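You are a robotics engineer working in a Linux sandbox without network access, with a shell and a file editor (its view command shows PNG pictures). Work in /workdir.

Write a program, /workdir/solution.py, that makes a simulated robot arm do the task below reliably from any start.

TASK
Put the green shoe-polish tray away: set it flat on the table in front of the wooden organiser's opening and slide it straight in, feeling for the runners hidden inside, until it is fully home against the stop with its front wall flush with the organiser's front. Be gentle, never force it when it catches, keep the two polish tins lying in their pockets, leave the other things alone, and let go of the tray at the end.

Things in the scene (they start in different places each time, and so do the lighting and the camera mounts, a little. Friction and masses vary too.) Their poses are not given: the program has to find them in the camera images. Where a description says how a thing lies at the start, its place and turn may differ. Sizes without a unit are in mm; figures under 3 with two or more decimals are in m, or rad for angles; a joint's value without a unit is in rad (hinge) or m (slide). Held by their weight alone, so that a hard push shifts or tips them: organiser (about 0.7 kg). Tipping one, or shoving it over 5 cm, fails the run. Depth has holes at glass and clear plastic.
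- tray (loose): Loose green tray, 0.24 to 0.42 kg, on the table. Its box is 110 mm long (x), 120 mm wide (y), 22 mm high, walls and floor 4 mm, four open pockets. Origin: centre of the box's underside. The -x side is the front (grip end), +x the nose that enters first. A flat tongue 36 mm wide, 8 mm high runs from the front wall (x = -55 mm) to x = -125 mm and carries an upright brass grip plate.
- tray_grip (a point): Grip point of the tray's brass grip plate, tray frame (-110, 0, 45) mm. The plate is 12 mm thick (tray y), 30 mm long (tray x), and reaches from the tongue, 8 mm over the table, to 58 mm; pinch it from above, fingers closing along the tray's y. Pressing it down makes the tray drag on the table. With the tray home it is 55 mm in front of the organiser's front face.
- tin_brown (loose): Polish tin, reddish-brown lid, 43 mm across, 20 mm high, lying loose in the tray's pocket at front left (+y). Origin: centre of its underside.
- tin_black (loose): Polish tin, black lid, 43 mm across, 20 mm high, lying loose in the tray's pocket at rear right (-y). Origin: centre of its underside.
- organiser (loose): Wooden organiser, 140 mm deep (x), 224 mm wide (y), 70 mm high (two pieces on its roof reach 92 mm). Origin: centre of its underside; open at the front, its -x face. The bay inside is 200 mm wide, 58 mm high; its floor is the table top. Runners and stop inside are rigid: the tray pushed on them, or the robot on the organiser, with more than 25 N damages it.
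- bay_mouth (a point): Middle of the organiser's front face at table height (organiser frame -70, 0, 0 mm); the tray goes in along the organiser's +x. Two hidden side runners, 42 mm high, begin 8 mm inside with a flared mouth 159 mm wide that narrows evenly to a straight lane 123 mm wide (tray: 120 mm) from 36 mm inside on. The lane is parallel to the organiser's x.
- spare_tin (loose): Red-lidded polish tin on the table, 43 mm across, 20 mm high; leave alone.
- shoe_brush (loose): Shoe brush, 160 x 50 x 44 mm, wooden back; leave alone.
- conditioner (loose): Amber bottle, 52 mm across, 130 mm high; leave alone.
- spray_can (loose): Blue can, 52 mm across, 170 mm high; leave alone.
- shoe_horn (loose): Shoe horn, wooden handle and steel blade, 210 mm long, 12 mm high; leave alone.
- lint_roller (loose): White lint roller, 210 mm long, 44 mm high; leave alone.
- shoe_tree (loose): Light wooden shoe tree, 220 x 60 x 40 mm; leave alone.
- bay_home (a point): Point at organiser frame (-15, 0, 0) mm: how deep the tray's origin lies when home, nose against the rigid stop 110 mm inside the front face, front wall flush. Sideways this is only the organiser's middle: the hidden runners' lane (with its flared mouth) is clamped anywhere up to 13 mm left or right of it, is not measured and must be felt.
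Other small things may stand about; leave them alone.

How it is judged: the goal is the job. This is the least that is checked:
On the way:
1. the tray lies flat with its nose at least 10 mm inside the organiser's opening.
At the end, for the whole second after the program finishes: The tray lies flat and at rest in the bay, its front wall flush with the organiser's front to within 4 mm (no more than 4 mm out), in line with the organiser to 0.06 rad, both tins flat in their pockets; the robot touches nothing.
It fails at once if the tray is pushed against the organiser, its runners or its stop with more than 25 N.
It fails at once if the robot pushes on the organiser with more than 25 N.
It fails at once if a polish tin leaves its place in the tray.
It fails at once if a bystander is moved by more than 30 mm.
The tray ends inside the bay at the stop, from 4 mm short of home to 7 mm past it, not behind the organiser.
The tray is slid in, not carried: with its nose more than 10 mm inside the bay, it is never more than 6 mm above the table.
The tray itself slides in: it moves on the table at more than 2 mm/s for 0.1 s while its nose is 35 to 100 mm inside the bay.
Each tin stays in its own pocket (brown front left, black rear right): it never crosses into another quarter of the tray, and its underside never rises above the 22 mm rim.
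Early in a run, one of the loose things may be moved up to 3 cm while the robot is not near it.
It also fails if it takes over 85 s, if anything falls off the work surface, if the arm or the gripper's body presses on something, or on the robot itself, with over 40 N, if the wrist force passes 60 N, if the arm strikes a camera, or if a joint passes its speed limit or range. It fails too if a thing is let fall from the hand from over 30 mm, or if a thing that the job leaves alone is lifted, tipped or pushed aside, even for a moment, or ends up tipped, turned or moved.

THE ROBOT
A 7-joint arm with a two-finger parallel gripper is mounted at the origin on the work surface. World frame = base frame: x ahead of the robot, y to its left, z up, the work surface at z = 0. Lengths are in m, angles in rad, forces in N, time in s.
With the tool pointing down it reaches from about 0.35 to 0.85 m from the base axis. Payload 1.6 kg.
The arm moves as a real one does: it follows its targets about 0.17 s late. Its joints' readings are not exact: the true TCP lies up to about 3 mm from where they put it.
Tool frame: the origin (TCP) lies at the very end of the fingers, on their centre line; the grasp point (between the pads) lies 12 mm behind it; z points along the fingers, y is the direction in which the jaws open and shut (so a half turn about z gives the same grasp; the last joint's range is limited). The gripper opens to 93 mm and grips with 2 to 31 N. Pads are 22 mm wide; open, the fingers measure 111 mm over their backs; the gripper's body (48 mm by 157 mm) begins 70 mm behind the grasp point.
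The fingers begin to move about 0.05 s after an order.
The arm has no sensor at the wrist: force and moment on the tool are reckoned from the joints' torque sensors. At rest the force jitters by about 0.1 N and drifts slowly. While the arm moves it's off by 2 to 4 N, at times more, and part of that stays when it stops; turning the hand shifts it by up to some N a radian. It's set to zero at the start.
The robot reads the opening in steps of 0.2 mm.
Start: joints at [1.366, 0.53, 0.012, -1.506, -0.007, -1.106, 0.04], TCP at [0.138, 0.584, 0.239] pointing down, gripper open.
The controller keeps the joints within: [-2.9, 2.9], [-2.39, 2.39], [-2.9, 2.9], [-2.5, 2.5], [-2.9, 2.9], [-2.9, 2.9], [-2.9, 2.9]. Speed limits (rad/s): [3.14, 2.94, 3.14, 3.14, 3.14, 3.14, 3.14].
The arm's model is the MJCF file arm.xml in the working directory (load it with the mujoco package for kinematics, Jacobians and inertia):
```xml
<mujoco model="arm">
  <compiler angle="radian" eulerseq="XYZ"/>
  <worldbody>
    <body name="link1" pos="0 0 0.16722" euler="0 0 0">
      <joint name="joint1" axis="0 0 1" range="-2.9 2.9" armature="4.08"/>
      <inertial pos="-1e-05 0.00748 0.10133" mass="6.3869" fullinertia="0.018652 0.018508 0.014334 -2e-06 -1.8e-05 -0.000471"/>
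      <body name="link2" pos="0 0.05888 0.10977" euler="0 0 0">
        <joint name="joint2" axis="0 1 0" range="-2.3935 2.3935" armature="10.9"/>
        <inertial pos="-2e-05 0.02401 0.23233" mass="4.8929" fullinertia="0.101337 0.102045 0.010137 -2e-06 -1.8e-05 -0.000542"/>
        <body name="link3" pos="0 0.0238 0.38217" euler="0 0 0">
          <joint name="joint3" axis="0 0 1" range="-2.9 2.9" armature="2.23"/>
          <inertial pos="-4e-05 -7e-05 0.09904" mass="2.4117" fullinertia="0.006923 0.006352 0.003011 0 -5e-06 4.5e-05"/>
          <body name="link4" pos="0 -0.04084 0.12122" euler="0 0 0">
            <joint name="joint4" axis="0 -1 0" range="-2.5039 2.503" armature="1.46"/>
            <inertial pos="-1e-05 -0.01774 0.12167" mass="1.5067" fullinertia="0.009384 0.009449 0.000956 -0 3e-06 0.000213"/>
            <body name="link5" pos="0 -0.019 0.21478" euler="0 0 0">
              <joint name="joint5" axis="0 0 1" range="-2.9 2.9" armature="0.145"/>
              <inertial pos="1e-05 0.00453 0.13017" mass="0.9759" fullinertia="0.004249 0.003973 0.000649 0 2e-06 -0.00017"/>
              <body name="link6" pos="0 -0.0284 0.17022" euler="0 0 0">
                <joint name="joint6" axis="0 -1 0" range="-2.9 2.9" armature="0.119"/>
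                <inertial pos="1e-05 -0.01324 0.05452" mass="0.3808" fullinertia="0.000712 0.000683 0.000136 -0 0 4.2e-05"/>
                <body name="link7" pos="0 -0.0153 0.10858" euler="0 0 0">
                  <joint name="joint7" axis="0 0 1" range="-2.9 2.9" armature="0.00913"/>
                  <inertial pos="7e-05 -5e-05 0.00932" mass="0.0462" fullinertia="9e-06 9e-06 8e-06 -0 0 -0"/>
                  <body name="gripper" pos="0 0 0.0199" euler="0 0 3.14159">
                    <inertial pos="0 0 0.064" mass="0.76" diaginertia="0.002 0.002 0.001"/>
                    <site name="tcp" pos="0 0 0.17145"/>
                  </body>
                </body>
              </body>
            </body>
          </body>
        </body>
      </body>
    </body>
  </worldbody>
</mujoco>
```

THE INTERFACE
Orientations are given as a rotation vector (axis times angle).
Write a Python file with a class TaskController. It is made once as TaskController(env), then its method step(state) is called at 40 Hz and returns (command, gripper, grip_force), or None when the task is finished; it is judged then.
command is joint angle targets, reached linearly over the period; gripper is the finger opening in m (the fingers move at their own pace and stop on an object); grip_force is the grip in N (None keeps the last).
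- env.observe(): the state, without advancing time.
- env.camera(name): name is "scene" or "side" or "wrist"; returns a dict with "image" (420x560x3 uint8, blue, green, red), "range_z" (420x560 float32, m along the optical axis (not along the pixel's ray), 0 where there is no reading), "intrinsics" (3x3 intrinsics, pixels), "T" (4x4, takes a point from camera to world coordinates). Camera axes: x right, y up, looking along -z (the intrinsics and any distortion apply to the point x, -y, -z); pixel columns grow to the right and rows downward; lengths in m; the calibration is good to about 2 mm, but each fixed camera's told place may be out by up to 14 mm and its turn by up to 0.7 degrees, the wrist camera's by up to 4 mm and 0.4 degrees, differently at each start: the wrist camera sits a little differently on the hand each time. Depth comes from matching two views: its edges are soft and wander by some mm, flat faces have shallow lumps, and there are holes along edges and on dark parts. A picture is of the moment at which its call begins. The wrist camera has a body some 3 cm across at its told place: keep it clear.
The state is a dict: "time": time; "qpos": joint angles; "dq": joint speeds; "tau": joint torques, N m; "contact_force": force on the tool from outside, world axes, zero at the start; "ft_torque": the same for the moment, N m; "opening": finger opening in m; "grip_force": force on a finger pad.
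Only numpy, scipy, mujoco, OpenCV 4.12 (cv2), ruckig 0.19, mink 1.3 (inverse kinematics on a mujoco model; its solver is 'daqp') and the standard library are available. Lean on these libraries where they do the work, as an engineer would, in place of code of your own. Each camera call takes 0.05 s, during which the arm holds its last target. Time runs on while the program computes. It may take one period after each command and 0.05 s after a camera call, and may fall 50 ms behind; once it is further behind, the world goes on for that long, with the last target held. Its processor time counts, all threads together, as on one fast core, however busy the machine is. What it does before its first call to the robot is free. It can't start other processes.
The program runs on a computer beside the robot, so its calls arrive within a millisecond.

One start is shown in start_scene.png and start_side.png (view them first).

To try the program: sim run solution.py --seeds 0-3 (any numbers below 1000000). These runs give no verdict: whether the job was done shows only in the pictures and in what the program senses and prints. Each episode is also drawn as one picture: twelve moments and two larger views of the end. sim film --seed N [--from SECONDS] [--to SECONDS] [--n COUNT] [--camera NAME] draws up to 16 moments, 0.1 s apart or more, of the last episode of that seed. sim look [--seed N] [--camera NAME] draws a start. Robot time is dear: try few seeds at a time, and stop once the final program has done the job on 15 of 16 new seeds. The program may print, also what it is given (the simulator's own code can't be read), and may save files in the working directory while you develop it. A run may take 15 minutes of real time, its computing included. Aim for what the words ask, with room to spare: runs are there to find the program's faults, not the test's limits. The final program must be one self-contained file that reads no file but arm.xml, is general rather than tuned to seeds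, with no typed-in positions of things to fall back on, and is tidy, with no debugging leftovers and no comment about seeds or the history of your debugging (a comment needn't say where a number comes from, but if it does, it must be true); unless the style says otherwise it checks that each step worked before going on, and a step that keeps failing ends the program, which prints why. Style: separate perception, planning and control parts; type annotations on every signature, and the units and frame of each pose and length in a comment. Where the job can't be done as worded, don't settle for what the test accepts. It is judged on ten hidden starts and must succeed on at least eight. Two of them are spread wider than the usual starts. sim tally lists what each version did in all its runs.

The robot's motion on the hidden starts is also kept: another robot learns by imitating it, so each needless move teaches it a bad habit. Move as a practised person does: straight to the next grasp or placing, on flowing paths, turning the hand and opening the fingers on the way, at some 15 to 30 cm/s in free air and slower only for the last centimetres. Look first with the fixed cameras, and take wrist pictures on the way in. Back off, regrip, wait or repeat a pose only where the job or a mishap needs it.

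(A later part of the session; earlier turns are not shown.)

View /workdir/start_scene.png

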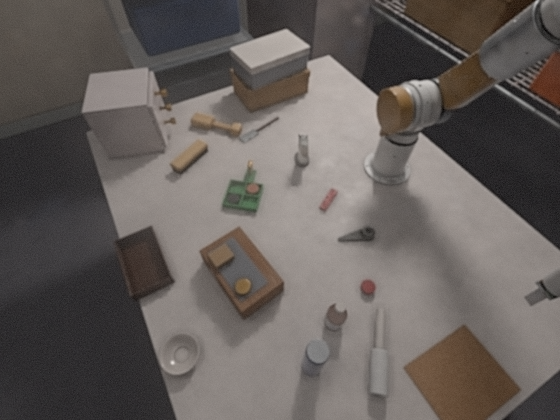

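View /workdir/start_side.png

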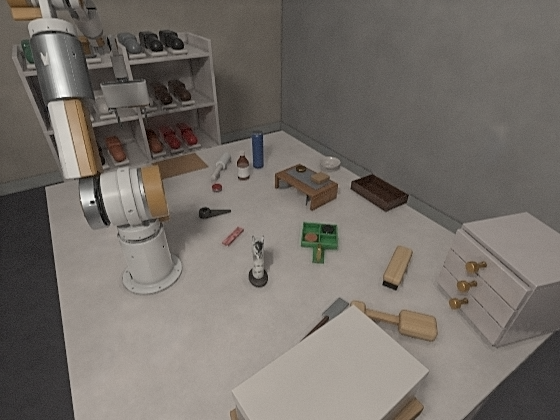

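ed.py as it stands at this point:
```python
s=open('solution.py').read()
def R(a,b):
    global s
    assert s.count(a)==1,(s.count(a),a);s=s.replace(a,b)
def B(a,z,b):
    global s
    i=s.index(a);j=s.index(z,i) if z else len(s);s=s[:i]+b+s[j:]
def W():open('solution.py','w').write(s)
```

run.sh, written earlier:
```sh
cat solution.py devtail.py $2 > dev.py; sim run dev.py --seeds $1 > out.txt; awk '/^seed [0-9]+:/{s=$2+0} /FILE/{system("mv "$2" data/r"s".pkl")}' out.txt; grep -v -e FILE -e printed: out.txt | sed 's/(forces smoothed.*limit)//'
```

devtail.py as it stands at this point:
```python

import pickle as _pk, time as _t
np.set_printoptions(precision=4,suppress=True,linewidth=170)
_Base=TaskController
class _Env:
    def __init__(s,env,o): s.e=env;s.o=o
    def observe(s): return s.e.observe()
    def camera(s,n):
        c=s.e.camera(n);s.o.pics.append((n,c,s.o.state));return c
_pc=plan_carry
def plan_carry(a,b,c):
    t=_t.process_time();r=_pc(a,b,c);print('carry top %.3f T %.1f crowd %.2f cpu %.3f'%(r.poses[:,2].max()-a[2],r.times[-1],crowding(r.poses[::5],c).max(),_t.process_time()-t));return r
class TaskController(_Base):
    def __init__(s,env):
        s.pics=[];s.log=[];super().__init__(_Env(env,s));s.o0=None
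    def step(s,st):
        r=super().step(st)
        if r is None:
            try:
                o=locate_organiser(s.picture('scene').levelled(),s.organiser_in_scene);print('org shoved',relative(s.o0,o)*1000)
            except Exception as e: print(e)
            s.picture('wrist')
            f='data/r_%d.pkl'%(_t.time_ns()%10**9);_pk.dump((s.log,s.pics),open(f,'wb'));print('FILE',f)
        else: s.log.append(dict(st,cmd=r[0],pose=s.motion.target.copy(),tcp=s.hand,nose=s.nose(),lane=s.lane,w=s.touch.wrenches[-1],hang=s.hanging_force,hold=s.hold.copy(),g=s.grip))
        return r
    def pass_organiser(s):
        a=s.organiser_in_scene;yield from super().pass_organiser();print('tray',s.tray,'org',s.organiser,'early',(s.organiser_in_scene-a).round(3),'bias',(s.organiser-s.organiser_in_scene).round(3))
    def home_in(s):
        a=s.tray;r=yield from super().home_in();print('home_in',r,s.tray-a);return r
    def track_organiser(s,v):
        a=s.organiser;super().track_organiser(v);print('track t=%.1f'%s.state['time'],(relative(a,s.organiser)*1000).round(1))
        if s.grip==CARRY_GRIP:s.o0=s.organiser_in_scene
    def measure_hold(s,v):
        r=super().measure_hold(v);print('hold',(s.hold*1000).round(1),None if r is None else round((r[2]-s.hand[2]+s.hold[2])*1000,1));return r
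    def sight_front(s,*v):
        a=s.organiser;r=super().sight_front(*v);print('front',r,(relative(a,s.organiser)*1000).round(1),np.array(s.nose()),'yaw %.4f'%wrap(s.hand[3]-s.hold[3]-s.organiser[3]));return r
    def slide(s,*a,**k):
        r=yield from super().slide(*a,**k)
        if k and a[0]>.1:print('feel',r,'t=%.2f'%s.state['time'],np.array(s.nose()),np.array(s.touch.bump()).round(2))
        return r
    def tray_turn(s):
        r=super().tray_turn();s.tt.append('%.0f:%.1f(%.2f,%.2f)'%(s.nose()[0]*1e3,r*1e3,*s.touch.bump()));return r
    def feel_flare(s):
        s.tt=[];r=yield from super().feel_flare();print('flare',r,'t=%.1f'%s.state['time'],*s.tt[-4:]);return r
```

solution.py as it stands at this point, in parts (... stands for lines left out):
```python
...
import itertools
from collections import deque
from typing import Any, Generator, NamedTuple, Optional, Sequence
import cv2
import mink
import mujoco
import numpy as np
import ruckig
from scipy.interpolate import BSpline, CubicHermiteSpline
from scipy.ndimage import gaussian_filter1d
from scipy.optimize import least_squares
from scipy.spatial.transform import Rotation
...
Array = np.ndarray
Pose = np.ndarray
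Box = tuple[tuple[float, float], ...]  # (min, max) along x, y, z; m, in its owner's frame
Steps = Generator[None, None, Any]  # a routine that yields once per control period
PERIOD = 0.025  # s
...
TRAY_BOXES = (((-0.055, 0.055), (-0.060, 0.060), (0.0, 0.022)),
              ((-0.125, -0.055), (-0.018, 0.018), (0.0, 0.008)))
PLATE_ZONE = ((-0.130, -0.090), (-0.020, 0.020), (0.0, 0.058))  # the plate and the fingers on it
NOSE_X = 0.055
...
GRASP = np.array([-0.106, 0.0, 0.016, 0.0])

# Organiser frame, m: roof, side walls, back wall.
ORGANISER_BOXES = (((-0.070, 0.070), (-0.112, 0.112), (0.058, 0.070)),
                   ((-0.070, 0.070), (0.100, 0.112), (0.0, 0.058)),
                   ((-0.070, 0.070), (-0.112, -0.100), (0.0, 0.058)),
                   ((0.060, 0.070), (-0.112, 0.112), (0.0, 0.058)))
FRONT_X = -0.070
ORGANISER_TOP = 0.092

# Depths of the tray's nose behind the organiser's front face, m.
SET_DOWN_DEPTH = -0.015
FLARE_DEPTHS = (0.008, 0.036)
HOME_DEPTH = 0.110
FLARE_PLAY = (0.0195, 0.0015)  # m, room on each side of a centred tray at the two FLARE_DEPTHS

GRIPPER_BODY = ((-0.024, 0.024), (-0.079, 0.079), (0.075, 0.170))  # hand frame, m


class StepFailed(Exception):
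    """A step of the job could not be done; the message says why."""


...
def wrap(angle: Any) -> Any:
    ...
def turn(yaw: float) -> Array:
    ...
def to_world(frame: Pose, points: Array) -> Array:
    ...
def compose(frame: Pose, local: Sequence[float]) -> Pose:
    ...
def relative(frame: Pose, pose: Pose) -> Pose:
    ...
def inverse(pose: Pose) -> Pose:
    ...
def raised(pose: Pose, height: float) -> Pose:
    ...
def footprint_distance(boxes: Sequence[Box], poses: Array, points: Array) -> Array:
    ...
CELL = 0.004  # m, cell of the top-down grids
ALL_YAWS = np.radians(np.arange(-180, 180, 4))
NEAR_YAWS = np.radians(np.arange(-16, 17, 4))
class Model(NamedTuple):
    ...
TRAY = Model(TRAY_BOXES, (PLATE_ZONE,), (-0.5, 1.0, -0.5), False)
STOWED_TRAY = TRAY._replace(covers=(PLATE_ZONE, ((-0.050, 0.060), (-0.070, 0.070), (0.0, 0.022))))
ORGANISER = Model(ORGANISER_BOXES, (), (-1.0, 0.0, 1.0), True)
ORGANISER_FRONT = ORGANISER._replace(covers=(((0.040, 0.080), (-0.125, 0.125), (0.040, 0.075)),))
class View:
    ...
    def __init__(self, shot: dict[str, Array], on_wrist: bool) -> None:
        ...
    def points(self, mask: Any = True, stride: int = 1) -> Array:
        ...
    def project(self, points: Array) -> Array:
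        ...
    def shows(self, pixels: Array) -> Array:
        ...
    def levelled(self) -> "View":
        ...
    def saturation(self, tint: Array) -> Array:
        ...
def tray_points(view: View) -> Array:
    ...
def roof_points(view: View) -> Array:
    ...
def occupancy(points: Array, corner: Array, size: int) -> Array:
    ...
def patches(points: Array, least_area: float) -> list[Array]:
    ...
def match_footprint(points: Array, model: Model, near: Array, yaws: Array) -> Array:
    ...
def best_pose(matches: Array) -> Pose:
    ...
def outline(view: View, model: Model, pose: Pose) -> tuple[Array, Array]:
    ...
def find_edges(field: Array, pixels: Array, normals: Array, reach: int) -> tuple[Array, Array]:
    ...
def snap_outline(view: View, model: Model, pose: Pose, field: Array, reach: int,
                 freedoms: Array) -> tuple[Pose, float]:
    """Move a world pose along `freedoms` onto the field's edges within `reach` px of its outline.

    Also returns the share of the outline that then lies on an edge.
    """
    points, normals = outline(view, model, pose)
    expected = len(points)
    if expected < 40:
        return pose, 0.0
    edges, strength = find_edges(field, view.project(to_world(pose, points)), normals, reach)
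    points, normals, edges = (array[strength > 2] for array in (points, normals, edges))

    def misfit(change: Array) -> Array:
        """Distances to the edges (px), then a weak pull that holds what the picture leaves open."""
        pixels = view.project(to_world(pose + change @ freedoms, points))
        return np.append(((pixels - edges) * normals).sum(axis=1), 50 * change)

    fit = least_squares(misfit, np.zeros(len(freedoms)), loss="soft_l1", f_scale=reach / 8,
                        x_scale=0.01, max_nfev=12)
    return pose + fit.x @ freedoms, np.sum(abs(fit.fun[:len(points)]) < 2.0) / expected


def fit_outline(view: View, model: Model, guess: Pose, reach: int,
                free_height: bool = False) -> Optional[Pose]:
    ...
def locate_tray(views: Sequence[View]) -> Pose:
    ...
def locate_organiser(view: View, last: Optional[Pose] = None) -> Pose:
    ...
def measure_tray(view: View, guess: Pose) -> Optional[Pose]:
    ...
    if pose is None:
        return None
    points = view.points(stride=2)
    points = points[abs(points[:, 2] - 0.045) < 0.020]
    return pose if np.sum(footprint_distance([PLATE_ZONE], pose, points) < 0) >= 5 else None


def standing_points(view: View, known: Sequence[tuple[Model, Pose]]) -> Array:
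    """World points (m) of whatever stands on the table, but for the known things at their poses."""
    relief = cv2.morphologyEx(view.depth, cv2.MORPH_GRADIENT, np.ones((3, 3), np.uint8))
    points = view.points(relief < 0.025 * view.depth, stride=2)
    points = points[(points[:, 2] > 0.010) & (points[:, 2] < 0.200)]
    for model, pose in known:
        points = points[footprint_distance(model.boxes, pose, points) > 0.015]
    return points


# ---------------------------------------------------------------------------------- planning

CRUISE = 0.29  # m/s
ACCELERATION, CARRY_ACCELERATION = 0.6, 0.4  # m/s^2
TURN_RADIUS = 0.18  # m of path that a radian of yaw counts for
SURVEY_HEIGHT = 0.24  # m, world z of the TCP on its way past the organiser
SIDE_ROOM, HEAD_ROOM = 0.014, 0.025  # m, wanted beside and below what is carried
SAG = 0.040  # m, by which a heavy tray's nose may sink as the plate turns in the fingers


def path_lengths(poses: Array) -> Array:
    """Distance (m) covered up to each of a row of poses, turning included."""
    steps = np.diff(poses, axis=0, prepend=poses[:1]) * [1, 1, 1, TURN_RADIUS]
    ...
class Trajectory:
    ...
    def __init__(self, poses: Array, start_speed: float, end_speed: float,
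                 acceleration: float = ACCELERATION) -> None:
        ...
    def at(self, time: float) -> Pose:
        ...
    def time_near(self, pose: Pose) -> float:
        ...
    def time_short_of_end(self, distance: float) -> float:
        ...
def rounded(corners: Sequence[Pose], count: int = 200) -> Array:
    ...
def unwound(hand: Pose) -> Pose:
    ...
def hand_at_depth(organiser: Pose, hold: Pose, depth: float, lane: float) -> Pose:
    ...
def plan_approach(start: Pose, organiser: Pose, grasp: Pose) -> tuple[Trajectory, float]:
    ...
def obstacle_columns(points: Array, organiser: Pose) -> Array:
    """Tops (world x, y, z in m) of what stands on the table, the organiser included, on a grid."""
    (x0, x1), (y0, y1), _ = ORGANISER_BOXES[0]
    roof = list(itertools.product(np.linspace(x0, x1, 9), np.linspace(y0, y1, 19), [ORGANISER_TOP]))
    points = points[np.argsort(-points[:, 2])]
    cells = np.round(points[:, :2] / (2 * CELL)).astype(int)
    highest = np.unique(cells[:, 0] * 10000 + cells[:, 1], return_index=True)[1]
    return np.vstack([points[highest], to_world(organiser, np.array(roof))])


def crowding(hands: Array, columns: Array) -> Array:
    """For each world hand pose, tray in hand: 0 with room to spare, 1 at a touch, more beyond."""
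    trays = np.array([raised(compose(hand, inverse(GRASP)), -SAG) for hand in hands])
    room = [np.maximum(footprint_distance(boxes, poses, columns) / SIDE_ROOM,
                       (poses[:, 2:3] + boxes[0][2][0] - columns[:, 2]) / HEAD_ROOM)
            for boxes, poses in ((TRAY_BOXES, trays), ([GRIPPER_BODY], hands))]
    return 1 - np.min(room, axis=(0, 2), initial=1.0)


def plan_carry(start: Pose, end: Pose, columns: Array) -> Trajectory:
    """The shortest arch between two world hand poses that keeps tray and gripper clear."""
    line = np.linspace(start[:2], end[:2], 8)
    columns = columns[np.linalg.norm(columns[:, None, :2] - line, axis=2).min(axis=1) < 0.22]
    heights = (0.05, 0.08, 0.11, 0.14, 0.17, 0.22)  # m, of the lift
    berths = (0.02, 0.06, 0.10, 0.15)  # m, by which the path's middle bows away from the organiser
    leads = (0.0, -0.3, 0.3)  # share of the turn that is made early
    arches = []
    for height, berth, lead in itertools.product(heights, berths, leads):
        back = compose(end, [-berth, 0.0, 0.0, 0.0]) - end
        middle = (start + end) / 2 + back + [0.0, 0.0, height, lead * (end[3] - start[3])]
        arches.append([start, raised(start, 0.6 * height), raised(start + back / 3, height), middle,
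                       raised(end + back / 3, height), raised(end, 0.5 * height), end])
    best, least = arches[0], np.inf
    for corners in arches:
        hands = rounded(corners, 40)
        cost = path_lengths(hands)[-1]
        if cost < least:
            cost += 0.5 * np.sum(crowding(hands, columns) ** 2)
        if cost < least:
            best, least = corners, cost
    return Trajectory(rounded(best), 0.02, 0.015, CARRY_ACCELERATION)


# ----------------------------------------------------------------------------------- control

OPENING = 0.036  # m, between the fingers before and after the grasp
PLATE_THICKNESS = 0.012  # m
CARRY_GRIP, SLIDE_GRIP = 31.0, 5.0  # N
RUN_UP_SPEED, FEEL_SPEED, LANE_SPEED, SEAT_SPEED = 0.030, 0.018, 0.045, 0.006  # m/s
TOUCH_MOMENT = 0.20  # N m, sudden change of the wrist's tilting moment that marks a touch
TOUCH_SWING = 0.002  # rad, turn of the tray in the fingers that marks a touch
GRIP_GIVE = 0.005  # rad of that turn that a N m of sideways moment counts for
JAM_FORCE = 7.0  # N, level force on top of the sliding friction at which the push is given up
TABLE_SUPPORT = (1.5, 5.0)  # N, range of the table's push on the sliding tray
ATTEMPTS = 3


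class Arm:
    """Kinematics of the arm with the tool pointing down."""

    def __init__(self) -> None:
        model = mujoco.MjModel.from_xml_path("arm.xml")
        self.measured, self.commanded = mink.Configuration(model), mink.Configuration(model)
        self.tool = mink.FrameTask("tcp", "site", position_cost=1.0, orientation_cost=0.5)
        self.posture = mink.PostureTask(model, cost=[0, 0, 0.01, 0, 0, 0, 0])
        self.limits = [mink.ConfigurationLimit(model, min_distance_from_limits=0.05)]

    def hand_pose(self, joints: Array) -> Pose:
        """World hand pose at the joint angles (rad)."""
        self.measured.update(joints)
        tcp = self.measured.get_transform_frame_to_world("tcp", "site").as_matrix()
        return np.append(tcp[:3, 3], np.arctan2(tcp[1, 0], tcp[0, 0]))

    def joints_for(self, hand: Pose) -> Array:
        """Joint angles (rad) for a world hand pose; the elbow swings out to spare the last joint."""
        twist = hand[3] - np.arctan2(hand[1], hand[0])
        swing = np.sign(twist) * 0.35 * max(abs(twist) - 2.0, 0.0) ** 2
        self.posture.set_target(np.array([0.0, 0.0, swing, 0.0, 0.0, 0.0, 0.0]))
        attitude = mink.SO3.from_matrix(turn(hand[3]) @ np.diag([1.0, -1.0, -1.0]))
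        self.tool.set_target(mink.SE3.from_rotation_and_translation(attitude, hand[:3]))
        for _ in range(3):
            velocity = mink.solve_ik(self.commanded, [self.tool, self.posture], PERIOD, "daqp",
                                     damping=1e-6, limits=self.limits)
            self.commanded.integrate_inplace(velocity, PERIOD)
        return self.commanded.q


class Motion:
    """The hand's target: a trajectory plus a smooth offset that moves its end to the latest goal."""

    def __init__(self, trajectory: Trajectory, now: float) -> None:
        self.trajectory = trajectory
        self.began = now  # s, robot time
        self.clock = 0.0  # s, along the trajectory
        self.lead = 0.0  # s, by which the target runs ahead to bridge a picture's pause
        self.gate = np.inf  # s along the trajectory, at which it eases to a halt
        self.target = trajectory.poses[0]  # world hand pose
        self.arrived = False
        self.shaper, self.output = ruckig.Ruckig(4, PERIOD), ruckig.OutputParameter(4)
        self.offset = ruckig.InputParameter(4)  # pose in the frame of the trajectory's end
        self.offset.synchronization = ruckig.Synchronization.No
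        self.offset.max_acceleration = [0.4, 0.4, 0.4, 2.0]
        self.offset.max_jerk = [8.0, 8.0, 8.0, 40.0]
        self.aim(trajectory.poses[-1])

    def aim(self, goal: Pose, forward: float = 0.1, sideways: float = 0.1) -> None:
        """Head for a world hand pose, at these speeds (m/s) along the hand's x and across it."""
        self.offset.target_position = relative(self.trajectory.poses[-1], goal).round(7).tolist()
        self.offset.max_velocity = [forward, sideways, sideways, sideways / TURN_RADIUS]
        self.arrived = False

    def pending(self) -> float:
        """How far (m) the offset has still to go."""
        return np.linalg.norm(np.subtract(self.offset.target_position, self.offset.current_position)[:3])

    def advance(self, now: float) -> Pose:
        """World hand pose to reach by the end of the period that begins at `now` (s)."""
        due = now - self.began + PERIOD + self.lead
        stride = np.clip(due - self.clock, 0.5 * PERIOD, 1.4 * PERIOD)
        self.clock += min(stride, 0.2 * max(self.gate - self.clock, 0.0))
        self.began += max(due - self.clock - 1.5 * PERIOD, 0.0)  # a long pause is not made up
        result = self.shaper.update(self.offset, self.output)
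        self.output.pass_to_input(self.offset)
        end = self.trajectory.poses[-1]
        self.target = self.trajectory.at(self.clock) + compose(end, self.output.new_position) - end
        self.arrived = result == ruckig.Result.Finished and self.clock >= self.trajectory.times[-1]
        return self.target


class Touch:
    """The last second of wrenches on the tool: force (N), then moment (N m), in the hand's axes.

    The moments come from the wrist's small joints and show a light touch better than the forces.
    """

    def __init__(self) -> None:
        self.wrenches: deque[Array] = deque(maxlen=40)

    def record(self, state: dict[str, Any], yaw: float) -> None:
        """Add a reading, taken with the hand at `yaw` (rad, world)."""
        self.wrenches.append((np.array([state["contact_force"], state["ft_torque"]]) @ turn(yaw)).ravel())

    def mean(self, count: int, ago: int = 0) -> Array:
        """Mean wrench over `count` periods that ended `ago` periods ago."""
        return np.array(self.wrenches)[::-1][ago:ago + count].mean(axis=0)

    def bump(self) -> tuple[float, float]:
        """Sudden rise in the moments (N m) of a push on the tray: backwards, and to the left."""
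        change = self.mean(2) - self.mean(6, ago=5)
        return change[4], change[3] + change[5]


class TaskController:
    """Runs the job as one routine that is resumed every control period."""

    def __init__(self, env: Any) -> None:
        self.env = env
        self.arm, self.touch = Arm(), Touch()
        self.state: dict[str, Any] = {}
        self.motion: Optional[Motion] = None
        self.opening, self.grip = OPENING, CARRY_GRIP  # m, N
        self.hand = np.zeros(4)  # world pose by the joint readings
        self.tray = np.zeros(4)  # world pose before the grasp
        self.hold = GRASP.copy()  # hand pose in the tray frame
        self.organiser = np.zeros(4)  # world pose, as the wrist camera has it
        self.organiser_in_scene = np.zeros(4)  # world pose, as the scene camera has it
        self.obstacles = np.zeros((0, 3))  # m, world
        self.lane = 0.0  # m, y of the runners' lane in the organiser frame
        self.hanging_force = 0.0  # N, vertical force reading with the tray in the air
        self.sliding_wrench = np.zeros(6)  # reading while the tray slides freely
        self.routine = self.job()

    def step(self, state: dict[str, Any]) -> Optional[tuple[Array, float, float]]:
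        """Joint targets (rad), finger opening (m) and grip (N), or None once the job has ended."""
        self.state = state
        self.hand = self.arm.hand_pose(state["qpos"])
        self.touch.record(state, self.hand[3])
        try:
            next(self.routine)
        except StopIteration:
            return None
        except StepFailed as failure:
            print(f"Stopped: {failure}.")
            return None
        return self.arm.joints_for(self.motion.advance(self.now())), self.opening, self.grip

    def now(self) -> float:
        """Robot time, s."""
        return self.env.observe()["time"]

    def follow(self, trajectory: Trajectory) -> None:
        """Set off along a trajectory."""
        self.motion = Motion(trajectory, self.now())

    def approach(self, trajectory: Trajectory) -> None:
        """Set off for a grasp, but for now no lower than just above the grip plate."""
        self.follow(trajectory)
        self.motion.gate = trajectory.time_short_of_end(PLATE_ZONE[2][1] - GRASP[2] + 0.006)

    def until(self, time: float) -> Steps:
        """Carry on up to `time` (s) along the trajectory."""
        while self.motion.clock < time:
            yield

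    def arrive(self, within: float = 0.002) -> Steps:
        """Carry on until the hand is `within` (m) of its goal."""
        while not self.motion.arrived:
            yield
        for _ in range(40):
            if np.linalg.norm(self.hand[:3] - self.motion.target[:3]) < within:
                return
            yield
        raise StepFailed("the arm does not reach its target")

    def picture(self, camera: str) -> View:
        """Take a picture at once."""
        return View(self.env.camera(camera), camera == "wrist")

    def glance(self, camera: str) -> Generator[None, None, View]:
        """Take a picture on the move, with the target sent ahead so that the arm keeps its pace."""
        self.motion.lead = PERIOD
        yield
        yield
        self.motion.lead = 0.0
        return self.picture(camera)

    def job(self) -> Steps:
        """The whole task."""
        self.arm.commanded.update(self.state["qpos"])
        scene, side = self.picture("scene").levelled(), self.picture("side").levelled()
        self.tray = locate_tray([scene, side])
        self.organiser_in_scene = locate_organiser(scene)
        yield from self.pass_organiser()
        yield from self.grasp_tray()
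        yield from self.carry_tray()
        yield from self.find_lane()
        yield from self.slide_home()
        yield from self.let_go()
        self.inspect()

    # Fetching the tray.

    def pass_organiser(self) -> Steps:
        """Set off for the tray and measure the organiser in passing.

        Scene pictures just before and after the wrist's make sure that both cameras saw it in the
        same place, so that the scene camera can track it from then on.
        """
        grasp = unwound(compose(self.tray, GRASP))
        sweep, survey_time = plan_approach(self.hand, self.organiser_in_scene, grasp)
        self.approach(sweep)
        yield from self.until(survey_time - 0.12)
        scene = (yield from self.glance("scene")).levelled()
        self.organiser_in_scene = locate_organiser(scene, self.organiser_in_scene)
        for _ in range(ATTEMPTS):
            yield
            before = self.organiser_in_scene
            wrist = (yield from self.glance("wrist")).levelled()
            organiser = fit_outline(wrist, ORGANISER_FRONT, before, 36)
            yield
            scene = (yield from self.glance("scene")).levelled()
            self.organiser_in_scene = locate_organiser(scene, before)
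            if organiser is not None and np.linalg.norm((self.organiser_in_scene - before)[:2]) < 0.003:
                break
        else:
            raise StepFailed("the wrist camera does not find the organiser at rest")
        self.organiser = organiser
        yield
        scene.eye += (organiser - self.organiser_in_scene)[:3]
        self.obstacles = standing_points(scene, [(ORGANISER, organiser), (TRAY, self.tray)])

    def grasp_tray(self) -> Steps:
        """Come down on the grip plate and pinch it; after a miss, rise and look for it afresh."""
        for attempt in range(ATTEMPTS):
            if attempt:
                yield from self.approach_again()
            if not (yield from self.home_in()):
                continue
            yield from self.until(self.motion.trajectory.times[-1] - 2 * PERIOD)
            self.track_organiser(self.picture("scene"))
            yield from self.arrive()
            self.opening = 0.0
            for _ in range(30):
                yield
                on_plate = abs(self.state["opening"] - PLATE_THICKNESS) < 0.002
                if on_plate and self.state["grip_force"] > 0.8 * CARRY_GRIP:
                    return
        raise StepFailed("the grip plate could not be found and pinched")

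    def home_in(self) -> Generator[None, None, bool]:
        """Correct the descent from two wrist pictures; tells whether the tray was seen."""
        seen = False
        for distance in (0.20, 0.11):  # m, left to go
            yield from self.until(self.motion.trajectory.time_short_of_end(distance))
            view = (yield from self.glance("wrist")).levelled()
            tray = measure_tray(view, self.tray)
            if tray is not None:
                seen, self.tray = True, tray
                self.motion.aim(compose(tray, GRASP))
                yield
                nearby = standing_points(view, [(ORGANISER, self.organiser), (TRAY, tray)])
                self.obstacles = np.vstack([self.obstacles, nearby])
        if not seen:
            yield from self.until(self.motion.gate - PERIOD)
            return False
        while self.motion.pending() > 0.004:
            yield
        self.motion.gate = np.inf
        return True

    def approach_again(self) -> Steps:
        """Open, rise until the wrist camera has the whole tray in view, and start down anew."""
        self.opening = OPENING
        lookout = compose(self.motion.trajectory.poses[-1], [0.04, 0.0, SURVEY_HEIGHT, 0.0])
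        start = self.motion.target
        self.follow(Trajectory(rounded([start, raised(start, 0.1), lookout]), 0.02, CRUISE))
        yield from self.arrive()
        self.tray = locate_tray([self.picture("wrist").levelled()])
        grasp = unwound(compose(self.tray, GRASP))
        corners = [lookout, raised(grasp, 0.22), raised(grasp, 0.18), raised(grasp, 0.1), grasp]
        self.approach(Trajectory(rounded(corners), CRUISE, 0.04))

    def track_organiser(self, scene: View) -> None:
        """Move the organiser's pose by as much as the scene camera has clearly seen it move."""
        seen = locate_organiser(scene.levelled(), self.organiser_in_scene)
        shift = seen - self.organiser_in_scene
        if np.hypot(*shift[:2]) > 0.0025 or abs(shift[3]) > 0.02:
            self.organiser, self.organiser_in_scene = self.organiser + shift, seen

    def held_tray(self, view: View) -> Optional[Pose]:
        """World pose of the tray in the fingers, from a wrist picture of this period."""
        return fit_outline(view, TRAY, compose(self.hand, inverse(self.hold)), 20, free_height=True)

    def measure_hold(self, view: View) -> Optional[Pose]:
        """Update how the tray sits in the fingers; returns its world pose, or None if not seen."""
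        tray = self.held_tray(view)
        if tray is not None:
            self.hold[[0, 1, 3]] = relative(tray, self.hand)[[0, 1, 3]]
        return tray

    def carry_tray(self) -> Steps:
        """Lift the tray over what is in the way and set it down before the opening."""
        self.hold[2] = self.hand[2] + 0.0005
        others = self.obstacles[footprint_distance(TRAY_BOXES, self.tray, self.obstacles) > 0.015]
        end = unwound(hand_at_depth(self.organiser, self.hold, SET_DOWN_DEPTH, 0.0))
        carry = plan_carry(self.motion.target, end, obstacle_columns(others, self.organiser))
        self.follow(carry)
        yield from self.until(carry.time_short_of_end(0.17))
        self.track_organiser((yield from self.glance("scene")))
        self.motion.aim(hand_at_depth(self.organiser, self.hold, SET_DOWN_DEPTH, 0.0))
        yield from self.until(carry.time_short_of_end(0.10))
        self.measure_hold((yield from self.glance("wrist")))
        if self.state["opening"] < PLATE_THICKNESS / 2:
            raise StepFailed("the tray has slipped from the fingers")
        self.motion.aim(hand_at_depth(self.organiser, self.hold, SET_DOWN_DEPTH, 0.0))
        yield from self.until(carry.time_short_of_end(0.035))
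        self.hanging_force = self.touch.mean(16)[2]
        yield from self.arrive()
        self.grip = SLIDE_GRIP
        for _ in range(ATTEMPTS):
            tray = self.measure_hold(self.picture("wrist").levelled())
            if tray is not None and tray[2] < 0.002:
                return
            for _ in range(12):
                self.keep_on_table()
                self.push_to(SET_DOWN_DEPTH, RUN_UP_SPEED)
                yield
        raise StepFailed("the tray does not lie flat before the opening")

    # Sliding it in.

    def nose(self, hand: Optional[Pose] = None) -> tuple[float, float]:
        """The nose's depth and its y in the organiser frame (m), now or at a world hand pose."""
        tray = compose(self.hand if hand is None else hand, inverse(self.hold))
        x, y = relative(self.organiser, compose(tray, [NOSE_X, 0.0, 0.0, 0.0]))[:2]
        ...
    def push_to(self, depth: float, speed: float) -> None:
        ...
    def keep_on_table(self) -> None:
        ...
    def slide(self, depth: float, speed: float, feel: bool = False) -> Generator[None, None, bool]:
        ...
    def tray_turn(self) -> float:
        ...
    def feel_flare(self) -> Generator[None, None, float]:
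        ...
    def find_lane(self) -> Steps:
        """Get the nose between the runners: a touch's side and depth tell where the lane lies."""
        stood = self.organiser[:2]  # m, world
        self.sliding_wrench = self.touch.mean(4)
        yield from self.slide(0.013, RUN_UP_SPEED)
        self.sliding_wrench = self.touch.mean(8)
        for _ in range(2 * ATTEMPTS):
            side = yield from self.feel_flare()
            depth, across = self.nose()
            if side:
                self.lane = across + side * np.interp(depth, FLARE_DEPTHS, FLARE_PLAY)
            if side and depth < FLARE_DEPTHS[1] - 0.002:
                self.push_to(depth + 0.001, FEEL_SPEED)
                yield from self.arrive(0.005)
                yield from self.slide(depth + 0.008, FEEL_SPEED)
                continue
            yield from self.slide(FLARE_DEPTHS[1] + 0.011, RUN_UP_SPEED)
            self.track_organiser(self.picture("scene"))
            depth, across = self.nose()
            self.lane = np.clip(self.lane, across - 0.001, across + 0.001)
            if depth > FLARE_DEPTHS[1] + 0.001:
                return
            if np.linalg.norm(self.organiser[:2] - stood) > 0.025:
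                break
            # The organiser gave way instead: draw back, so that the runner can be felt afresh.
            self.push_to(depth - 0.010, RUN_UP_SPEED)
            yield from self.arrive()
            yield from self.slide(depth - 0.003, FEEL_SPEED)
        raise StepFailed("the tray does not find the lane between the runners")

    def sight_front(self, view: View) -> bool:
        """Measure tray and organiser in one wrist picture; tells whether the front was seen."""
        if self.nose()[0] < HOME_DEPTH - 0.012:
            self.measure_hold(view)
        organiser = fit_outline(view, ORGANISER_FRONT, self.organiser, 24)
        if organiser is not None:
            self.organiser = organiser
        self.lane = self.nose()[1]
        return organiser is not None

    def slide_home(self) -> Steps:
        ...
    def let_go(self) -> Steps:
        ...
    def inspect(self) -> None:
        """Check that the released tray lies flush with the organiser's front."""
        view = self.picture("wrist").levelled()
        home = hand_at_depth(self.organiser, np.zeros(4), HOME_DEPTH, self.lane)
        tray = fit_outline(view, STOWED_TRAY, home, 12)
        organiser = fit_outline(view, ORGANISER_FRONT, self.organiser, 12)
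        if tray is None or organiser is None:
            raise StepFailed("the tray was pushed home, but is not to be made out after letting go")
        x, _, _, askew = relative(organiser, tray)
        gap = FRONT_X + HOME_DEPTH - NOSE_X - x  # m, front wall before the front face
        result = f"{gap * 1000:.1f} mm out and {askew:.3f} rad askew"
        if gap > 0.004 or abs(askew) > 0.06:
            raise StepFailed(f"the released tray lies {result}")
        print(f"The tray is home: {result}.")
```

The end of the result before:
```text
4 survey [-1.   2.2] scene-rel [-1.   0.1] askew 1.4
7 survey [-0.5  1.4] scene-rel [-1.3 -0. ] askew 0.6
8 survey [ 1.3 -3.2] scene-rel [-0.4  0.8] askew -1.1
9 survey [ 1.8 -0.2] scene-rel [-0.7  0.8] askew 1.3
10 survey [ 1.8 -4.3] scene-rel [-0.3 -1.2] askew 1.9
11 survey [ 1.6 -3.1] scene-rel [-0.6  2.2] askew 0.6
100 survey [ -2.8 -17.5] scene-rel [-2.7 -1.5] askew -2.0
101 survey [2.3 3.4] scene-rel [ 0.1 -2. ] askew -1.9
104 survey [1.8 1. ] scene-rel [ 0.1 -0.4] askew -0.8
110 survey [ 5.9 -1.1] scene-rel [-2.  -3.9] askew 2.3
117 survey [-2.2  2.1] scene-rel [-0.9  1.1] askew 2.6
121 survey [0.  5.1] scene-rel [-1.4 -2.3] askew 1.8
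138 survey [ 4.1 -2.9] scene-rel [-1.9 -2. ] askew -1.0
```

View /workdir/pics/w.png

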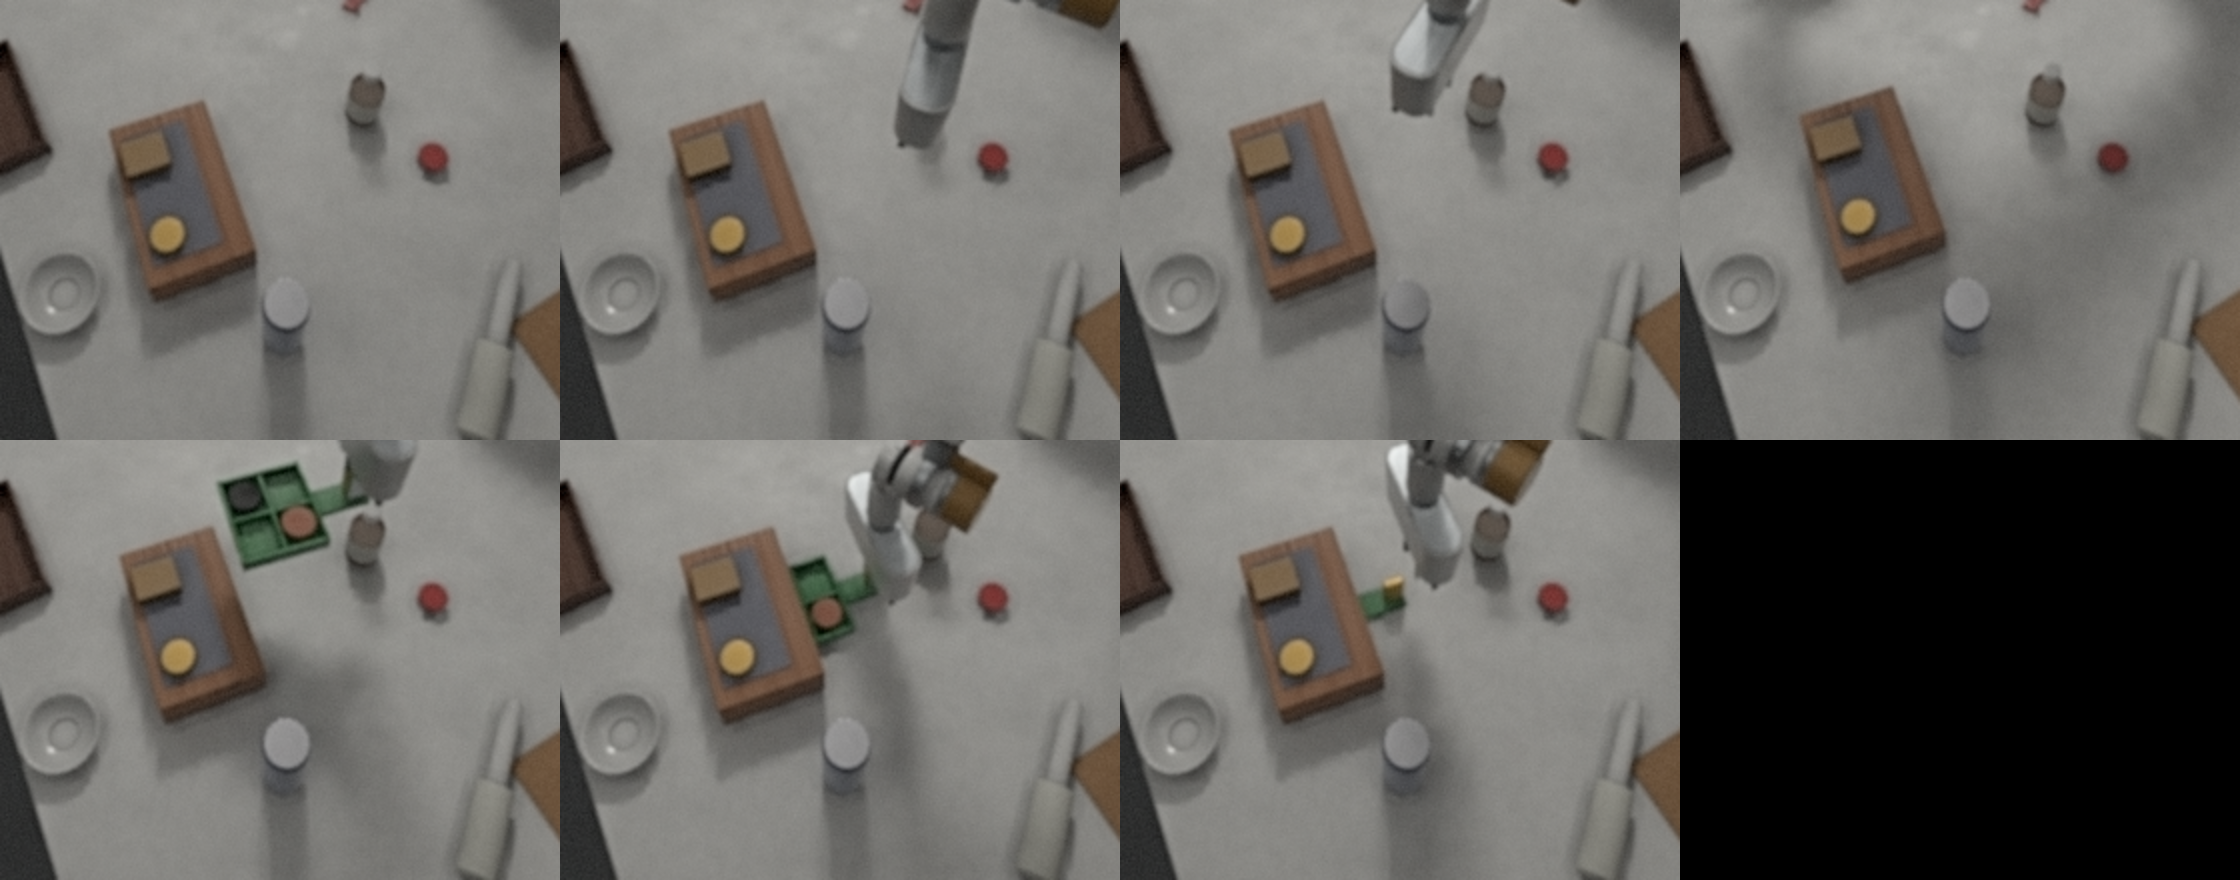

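```bash
cd /workdir; python - <<'E'
from ed import *
R("SET_DOWN_DEPTH = -0.015\n","SET_DOWN_DEPTHS = (-0.015, -0.008)  # as a rule, and when something stands close behind\n")
R("(0.075, 0.170)","(0.080, 0.170)")
R("ORGANISER_TOP = 0.092\n","ORGANISER_TOP = 0.092  # the pieces on the roof, which leave its front strip free\n")
R("expected < 40","expected < 25")
R("known: Sequence[tuple[Model, Pose]]) -> Array:","known: Sequence[tuple[Model, Pose]], floor: float) -> Array:")
R("of whatever stands on the table, but for the known things at their poses.","of whatever rises over `floor` (m), but for the known things at their poses.")
R("(points[:, 2] > 0.010) & (points[:, 2] < 0.200)","(points[:, 2] > floor) & (points[:, 2] < 0.200)")
R('''        self.obstacles = standing_points(scene, [(ORGANISER, organiser), (TRAY, self.tray)])''','''        known = [(ORGANISER, organiser), (TRAY, self.tray)]
        self.obstacles = np.vstack([standing_points(scene, known, 0.010),
                                    standing_points(wrist, known, 0.005)])''')
R("(TRAY, tray)])","(TRAY, tray)], 0.005)")
R('''    (x0, x1), (y0, y1), _ = ORGANISER_BOXES[0]
    roof = list(itertools.product(np.linspace(x0, x1, 9), np.linspace(y0, y1, 19), [ORGANISER_TOP]))
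''','''    (x0, x1), (y0, y1), (_, top) = ORGANISER_BOXES[0]
    roof = [(x, y, top if x < FRONT_X + 0.03 else ORGANISER_TOP)
            for x in np.linspace(x0, x1, 9) for y in np.linspace(y0, y1, 19)]
''')
B("def crowding","# ----------------------------------------------------------------------------------- control",'''def room(hands: Array, columns: Array) -> Array:
    """Clearance of tray and gripper, per world hand pose and column: 0 at a touch, 1 if ample."""
    trays = np.array([raised(compose(hand, inverse(GRASP)), -SAG) for hand in hands])
    parts = [np.maximum(footprint_distance(boxes, poses, columns) / SIDE_ROOM,
                        (poses[:, 2:3] + boxes[0][2][0] - columns[:, 2]) / HEAD_ROOM)
             for boxes, poses in ((TRAY_BOXES, trays), ([GRIPPER_BODY], hands))]
    return np.min(parts, axis=0, initial=1.0)


def set_down_depth(organiser: Pose, hold: Pose, columns: Array) -> float:
    """The nose's depth (m) at which to set the tray down; `hold` is the hand in the tray frame."""
    hands = np.array([hand_at_depth(organiser, hold, depth, 0.0) for depth in SET_DOWN_DEPTHS])
    return SET_DOWN_DEPTHS[room(hands, columns).min(axis=1).argmax()]


def plan_carry(start: Pose, end: Pose, columns: Array) -> Trajectory:
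    """The shortest arch between two world hand poses that keeps tray and gripper clear."""
    line = np.linspace(start[:2], end[:2], 8)
    columns = columns[np.linalg.norm(columns[:, None, :2] - line, axis=2).min(axis=1) < 0.27]
    wanted = room(np.array([start, end]), columns).min(axis=0)
    heights = (0.04, 0.08, 0.11, 0.14, 0.17, 0.22)  # m, of the lift
    berths = (0.0, 0.04, 0.09, 0.15)  # m, by which the path's middle bows away from the organiser
    leads = (0.0, -0.3, 0.3)  # share of the turn that is made early
    best, least = [start, end], np.inf
    for height, berth, lead in itertools.product(heights, berths, leads):
        back = compose(end, [-berth, 0.0, 0.0, 0.0]) - end
        middle = (start + end) / 2 + back + [0.0, 0.0, height, lead * (end[3] - start[3])]
        corners = [start, raised(start, 0.6 * height), raised(start + back / 3, height), middle,
                   raised(end + back / 3, height), raised(end, 0.5 * height), end]
        hands = rounded(corners, 40)
        cost = path_lengths(hands)[-1]
        if cost < least:
            cost += 0.5 * np.sum(np.max(wanted - room(hands, columns), axis=1, initial=0.0) ** 2)
        if cost < least:
            best, least = corners, cost
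    return Trajectory(rounded(best), 0.02, 0.015, CARRY_ACCELERATION)


''')
R("SIDE_ROOM, HEAD_ROOM = 0.014, 0.025","SIDE_ROOM, HEAD_ROOM = 0.025, 0.025")
B("        end = unwound(hand_at_depth","    # Sliding it in",'''        columns = obstacle_columns(others, self.organiser)
        depth = set_down_depth(self.organiser, self.hold, columns)
        end = unwound(hand_at_depth(self.organiser, self.hold, depth, 0.0))
        carry = plan_carry(self.motion.target, end, columns)
        self.follow(carry)
        yield from self.until(carry.time_short_of_end(0.17))
        self.track_organiser((yield from self.glance("scene")))
        self.motion.aim(hand_at_depth(self.organiser, self.hold, depth, 0.0))
        yield from self.until(carry.time_short_of_end(0.035))
        if self.state["opening"] < PLATE_THICKNESS / 2:
            raise StepFailed("the tray has slipped from the fingers")
        self.hanging_force = self.touch.mean(16)[2]
        yield from self.arrive()
        self.grip = SLIDE_GRIP
        for _ in range(ATTEMPTS):
            tray = self.measure_hold(self.picture("wrist").levelled())
            if tray is not None and tray[2] < 0.002:
                return
            for _ in range(12):
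                self.keep_on_table()
                self.push_to(depth, RUN_UP_SPEED)
                yield
        raise StepFailed("the tray does not lie flat before the opening")

''')
B("    def feel_flare","            yield from self.slide(FLARE_DEPTHS[1] + 0.011",'''    def line_up(self) -> None:
        """Refine the organiser's place from a scene picture that shows the tray right before it."""
        scene = self.picture("scene").levelled()
        tray = compose(self.hand, inverse(self.hold)) * [1, 1, 0, 1]
        expected = tray + self.organiser_in_scene - self.organiser
        seen = fit_outline(scene, TRAY, expected, 4)
        if seen is not None and np.linalg.norm((expected - seen)[:2]) < 0.012:
            self.organiser = self.organiser + (expected - seen) * [1, 1, 0, 0]

    def feel_flare(self) -> Generator[None, None, float]:
        """Creep through the flare; returns 1 if a runner pushes the nose left, -1 if right, else 0.

        A touch swings the tray in the light grip; with a bump at the wrist, a slight swing counts.
        """
        while (depth := self.nose(self.motion.target)[0]) < FLARE_DEPTHS[1] + 0.004:
            bumped = yield from self.slide(depth + 0.002, FEEL_SPEED, feel=True)
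            swing = self.tray_turn() - self.free_turn
            if abs(swing) > TOUCH_SWING * (0.4 if bumped else 1.0):
                return np.sign(swing + GRIP_GIVE * self.touch.bump()[1])
            self.free_turn += 0.2 * swing
        return 0.0

    def find_lane(self) -> Steps:
        """Get the nose between the runners: a touch's side and depth tell where the lane lies."""
        self.line_up()
        stood = self.organiser[:2]  # m, world
        self.sliding_wrench = self.touch.mean(4)
        yield from self.slide(0.013, RUN_UP_SPEED)
        self.sliding_wrench, self.free_turn = self.touch.mean(8), self.tray_turn()
        last_side = 0.0
        for _ in range(2 * ATTEMPTS):
            side = yield from self.feel_flare()
            depth, across = self.nose()
            if side:
                lane = across + side * np.interp(depth, FLARE_DEPTHS, FLARE_PLAY)
                # Between touches on opposite sides, an error in the depth cancels out.
                self.lane = (lane + self.lane) / 2 if side == -last_side else lane
                last_side = side
            if side and depth < FLARE_DEPTHS[1] - 0.002:
                self.push_to(depth + 0.001, FEEL_SPEED)
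                yield from self.arrive(0.005)
                yield from self.slide(depth + 0.006, FEEL_SPEED)
                continue
''')
R('''        self.routine =''','''        self.free_turn = 0.0  # rad, the tray's yaw in the hand frame while it slides freely
        self.routine =''')
R('''            self.organiser = organiser
        self.lane''','''            # The sides are out of view from here, so the sideways place is kept.
            self.organiser = compose(self.organiser, relative(self.organiser, organiser) * [1, 0, 0, 1])
        self.lane''')
R("self.organiser, 12)","self.organiser, 18)")
W()
d=open('devtail.py').read()
d=d.replace("crowding(r.poses[::5],c).max()","room(r.poses[::2],c).min()").replace("crowd %","room %")
d+='''    def line_up(s):
        a=s.organiser;super().line_up();print('line_up',(relative(a,s.organiser)*1000).round(1),np.array(s.nose()))
'''
open('devtail.py','w').write(d)
E
sh run.sh 100,101,104,110,117,138 | grep -v -e '0. 0. 0. 0.]$' -e drawn
```

```text
seed 100: stopped at 11.96 s: the program stopped with an error, or used up its computing time (11.96 s, 0.08 s of it while the program computed)
  peaks : {'wrist_N': 4.22, 'joint_speed': 0.35}
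    Traceback (most recent call last):
      File "/workdir/dev.py", line 1017, in step
        r=super().step(st)
      File "/workdir/dev.py", line 653, in step
        next(self.routine)
        ~~~~^^^^^^^^^^^^^^
      File "/workdir/dev.py", line 710, in job
        yield from self.find_lane()
      File "/workdir/dev.py", line 917, in find_lane
        self.sliding_wrench, self.free_turn = self.touch.mean(8), self.tray_turn()
                                                                  ~~~~~~~~~~~~~~^^
      File "/workdir/dev.py", line 1042, in tray_turn
        r=super().tray_turn();s.tt.append('%.0f:%.1f(%.2f,%.2f)'%(s.nose()[0]*1e3,r*1e3,*s.touch.bump()));return r
                              ^^^^
    AttributeError: 'TaskController' object has no attribute 'tt'
    tray [ 0.4898 -0.2575  0.      2.7925] org [ 0.707   0.1151  0.     -0.2099] early [0.011 0.019 0.    0.   ] bias [-0.    -0.005  0.    -0.01 ]
    home_in True [ 0.0022 -0.0092  0.      0.0089]
    carry top 0.041 T 4.3 room 0.60 cpu 0.035
    hold [-107.5   -0.4   17.6    6.4] -0.1
    line_up [-6.6 -1.9  0.   0. ] [-0.0073  0.0011]
seed 101: stopped at 9.80 s: the program stopped with an error, or used up its computing time (9.8 s, 0.15 s of it while the program computed)
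  peaks : {'wrist_N': 5.53, 'joint_speed': 0.53}
    Traceback (most recent call last):
      File "/workdir/dev.py", line 1017, in step
        r=super().step(st)
      File "/workdir/dev.py", line 653, in step
        next(self.routine)
        ~~~~^^^^^^^^^^^^^^
      File "/workdir/dev.py", line 710, in job
        yield from self.find_lane()
      File "/workdir/dev.py", line 917, in find_lane
        self.sliding_wrench, self.free_turn = self.touch.mean(8), self.tray_turn()
                                                                  ~~~~~~~~~~~~~~^^
      File "/workdir/dev.py", line 1042, in tray_turn
        r=super().tray_turn();s.tt.append('%.0f:%.1f(%.2f,%.2f)'%(s.nose()[0]*1e3,r*1e3,*s.touch.bump()));return r
                              ^^^^
    AttributeError: 'TaskController' object has no attribute 'tt'
    tray [ 0.5314 -0.1353  0.     -2.0944] org [ 0.6892 -0.0351  0.      0.029 ] early [-0.024  0.001  0.    -0.005] bias [-0.013 -0.008  0.     0.005]
    home_in True [-0.0037 -0.0032  0.     -0.0192]
    carry top 0.041 T 3.1 room 0.16 cpu 0.032
    hold [-106.8    0.5   17.6   -4.8] -0.9
    line_up [ 0.8 -1.4  0.   0. ] [-0.0152  0.0015]
seed 104: stopped at 12.01 s: the program stopped with an error, or used up its computing time (12.01 s, 0.08 s of it while the program computed)
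  peaks : {'wrist_N': 8.66, 'joint_speed': 0.22}
    Traceback (most recent call last):
      File "/workdir/dev.py", line 1017, in step
        r=super().step(st)
      File "/workdir/dev.py", line 653, in step
        next(self.routine)
        ~~~~^^^^^^^^^^^^^^
      File "/workdir/dev.py", line 710, in job
        yield from self.find_lane()
      File "/workdir/dev.py", line 917, in find_lane
        self.sliding_wrench, self.free_turn = self.touch.mean(8), self.tray_turn()
                                                                  ~~~~~~~~~~~~~~^^
      File "/workdir/dev.py", line 1042, in tray_turn
        r=super().tray_turn();s.tt.append('%.0f:%.1f(%.2f,%.2f)'%(s.nose()[0]*1e3,r*1e3,*s.touch.bump()));return r
                              ^^^^
    AttributeError: 'TaskController' object has no attribute 'tt'
    tray [ 0.5147 -0.3514  0.     -2.1642] org [ 0.7047  0.2114  0.     -0.1562] early [-0.  0.  0. -0.] bias [-0.001 -0.01   0.     0.008]
    home_in True [ 0.0021 -0.0085  0.      0.0137]
    track t=5.7 [-18.4 -17.5   0.    2.4]
    carry top 0.221 T 5.0 room -0.18 cpu 0.104
    hold [-105.2   -1.4   17.6   -1. ] -1.1
    line_up [-0.4  0.4  0.   0. ] [-0.0075  0.0018]
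seed 110: stopped at 10.04 s: the program stopped with an error, or used up its computing time (10.04 s, 0.12 s of it while the program computed)
  peaks : {'wrist_N': 4.61, 'joint_speed': 0.56}
    Traceback (most recent call last):
      File "/workdir/dev.py", line 1017, in step
        r=super().step(st)
      File "/workdir/dev.py", line 653, in step
        next(self.routine)
        ~~~~^^^^^^^^^^^^^^
      File "/workdir/dev.py", line 710, in job
        yield from self.find_lane()
      File "/workdir/dev.py", line 917, in find_lane
        self.sliding_wrench, self.free_turn = self.touch.mean(8), self.tray_turn()
                                                                  ~~~~~~~~~~~~~~^^
      File "/workdir/dev.py", line 1042, in tray_turn
        r=super().tray_turn();s.tt.append('%.0f:%.1f(%.2f,%.2f)'%(s.nose()[0]*1e3,r*1e3,*s.touch.bump()));return r
                              ^^^^
    AttributeError: 'TaskController' object has no attribute 'tt'
    tray [ 0.4556 -0.2234  0.      2.5133] org [ 0.7102  0.1353  0.     -0.0094] early [-0. -0.  0.  0.] bias [ 0.016 -0.004  0.     0.002]
    home_in True [ 0.0049 -0.0003  0.      0.0054]
    track t=5.2 [ 15.  -20.3   0.    2.8]
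    carry top 0.041 T 3.7 room 0.60 cpu 0.024
    hold [-107.4    0.2   17.6    0.1] 0.2
    line_up [-7.8  1.3  0.   0. ] [-0.0063 -0.0021]
seed 117: stopped at 10.17 s: the program stopped with an error, or used up its computing time (10.17 s, 0.2 s of it while the program computed)
  peaks : {'wrist_N': 6.79, 'joint_speed': 0.6}
    Traceback (most recent call last):
      File "/workdir/dev.py", line 1017, in step
        r=super().step(st)
      File "/workdir/dev.py", line 653, in step
        next(self.routine)
        ~~~~^^^^^^^^^^^^^^
      File "/workdir/dev.py", line 710, in job
        yield from self.find_lane()
      File "/workdir/dev.py", line 917, in find_lane
        self.sliding_wrench, self.free_turn = self.touch.mean(8), self.tray_turn()
                                                                  ~~~~~~~~~~~~~~^^
      File "/workdir/dev.py", line 1042, in tray_turn
        r=super().tray_turn();s.tt.append('%.0f:%.1f(%.2f,%.2f)'%(s.nose()[0]*1e3,r*1e3,*s.touch.bump()));return r
                              ^^^^
    AttributeError: 'TaskController' object has no attribute 'tt'
    tray [ 0.57   -0.1102  0.      2.7227] org [ 0.6731  0.1253  0.     -0.0617] early [-0.004 -0.026  0.     0.   ] bias [0.009 0.005 0.    0.001]
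    home_in True [-0.0027  0.0056  0.      0.0517]
    carry top 0.041 T 3.9 room 0.50 cpu 0.044
    hold [-107.3   -0.2   17.6    0.2] -0.7
    line_up [0.4 0.5 0.  0. ] [-0.0148 -0.0002]
seed 138: stopped at 9.22 s: the program stopped with an error, or used up its computing time (9.22 s, 0.1 s of it while the program computed)
  peaks : {'wrist_N': 5.04, 'joint_speed': 0.34}
    Traceback (most recent call last):
      File "/workdir/dev.py", line 1017, in step
        r=super().step(st)
      File "/workdir/dev.py", line 653, in step
        next(self.routine)
        ~~~~^^^^^^^^^^^^^^
      File "/workdir/dev.py", line 710, in job
        yield from self.find_lane()
      File "/workdir/dev.py", line 917, in find_lane
        self.sliding_wrench, self.free_turn = self.touch.mean(8), self.tray_turn()
                                                                  ~~~~~~~~~~~~~~^^
      File "/workdir/dev.py", line 1042, in tray_turn
        r=super().tray_turn();s.tt.append('%.0f:%.1f(%.2f,%.2f)'%(s.nose()[0]*1e3,r*1e3,*s.touch.bump()));return r
                              ^^^^
    AttributeError: 'TaskController' object has no attribute 'tt'
    tray [ 0.6019 -0.2654  0.     -1.117 ] org [0.6821 0.0158 0.     0.1697] early [-0.021  0.013  0.    -0.001] bias [0.017 0.005 0.    0.002]
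    home_in True [ 0.012   0.0013  0.     -0.0214]
    carry top 0.041 T 2.8 room 0.60 cpu 0.019
    hold [-105.6   -3.6   17.6    5.1] 0.3
    line_up [2.  3.3 0.  0. ] [-0.0174 -0.0009]
6 run
```

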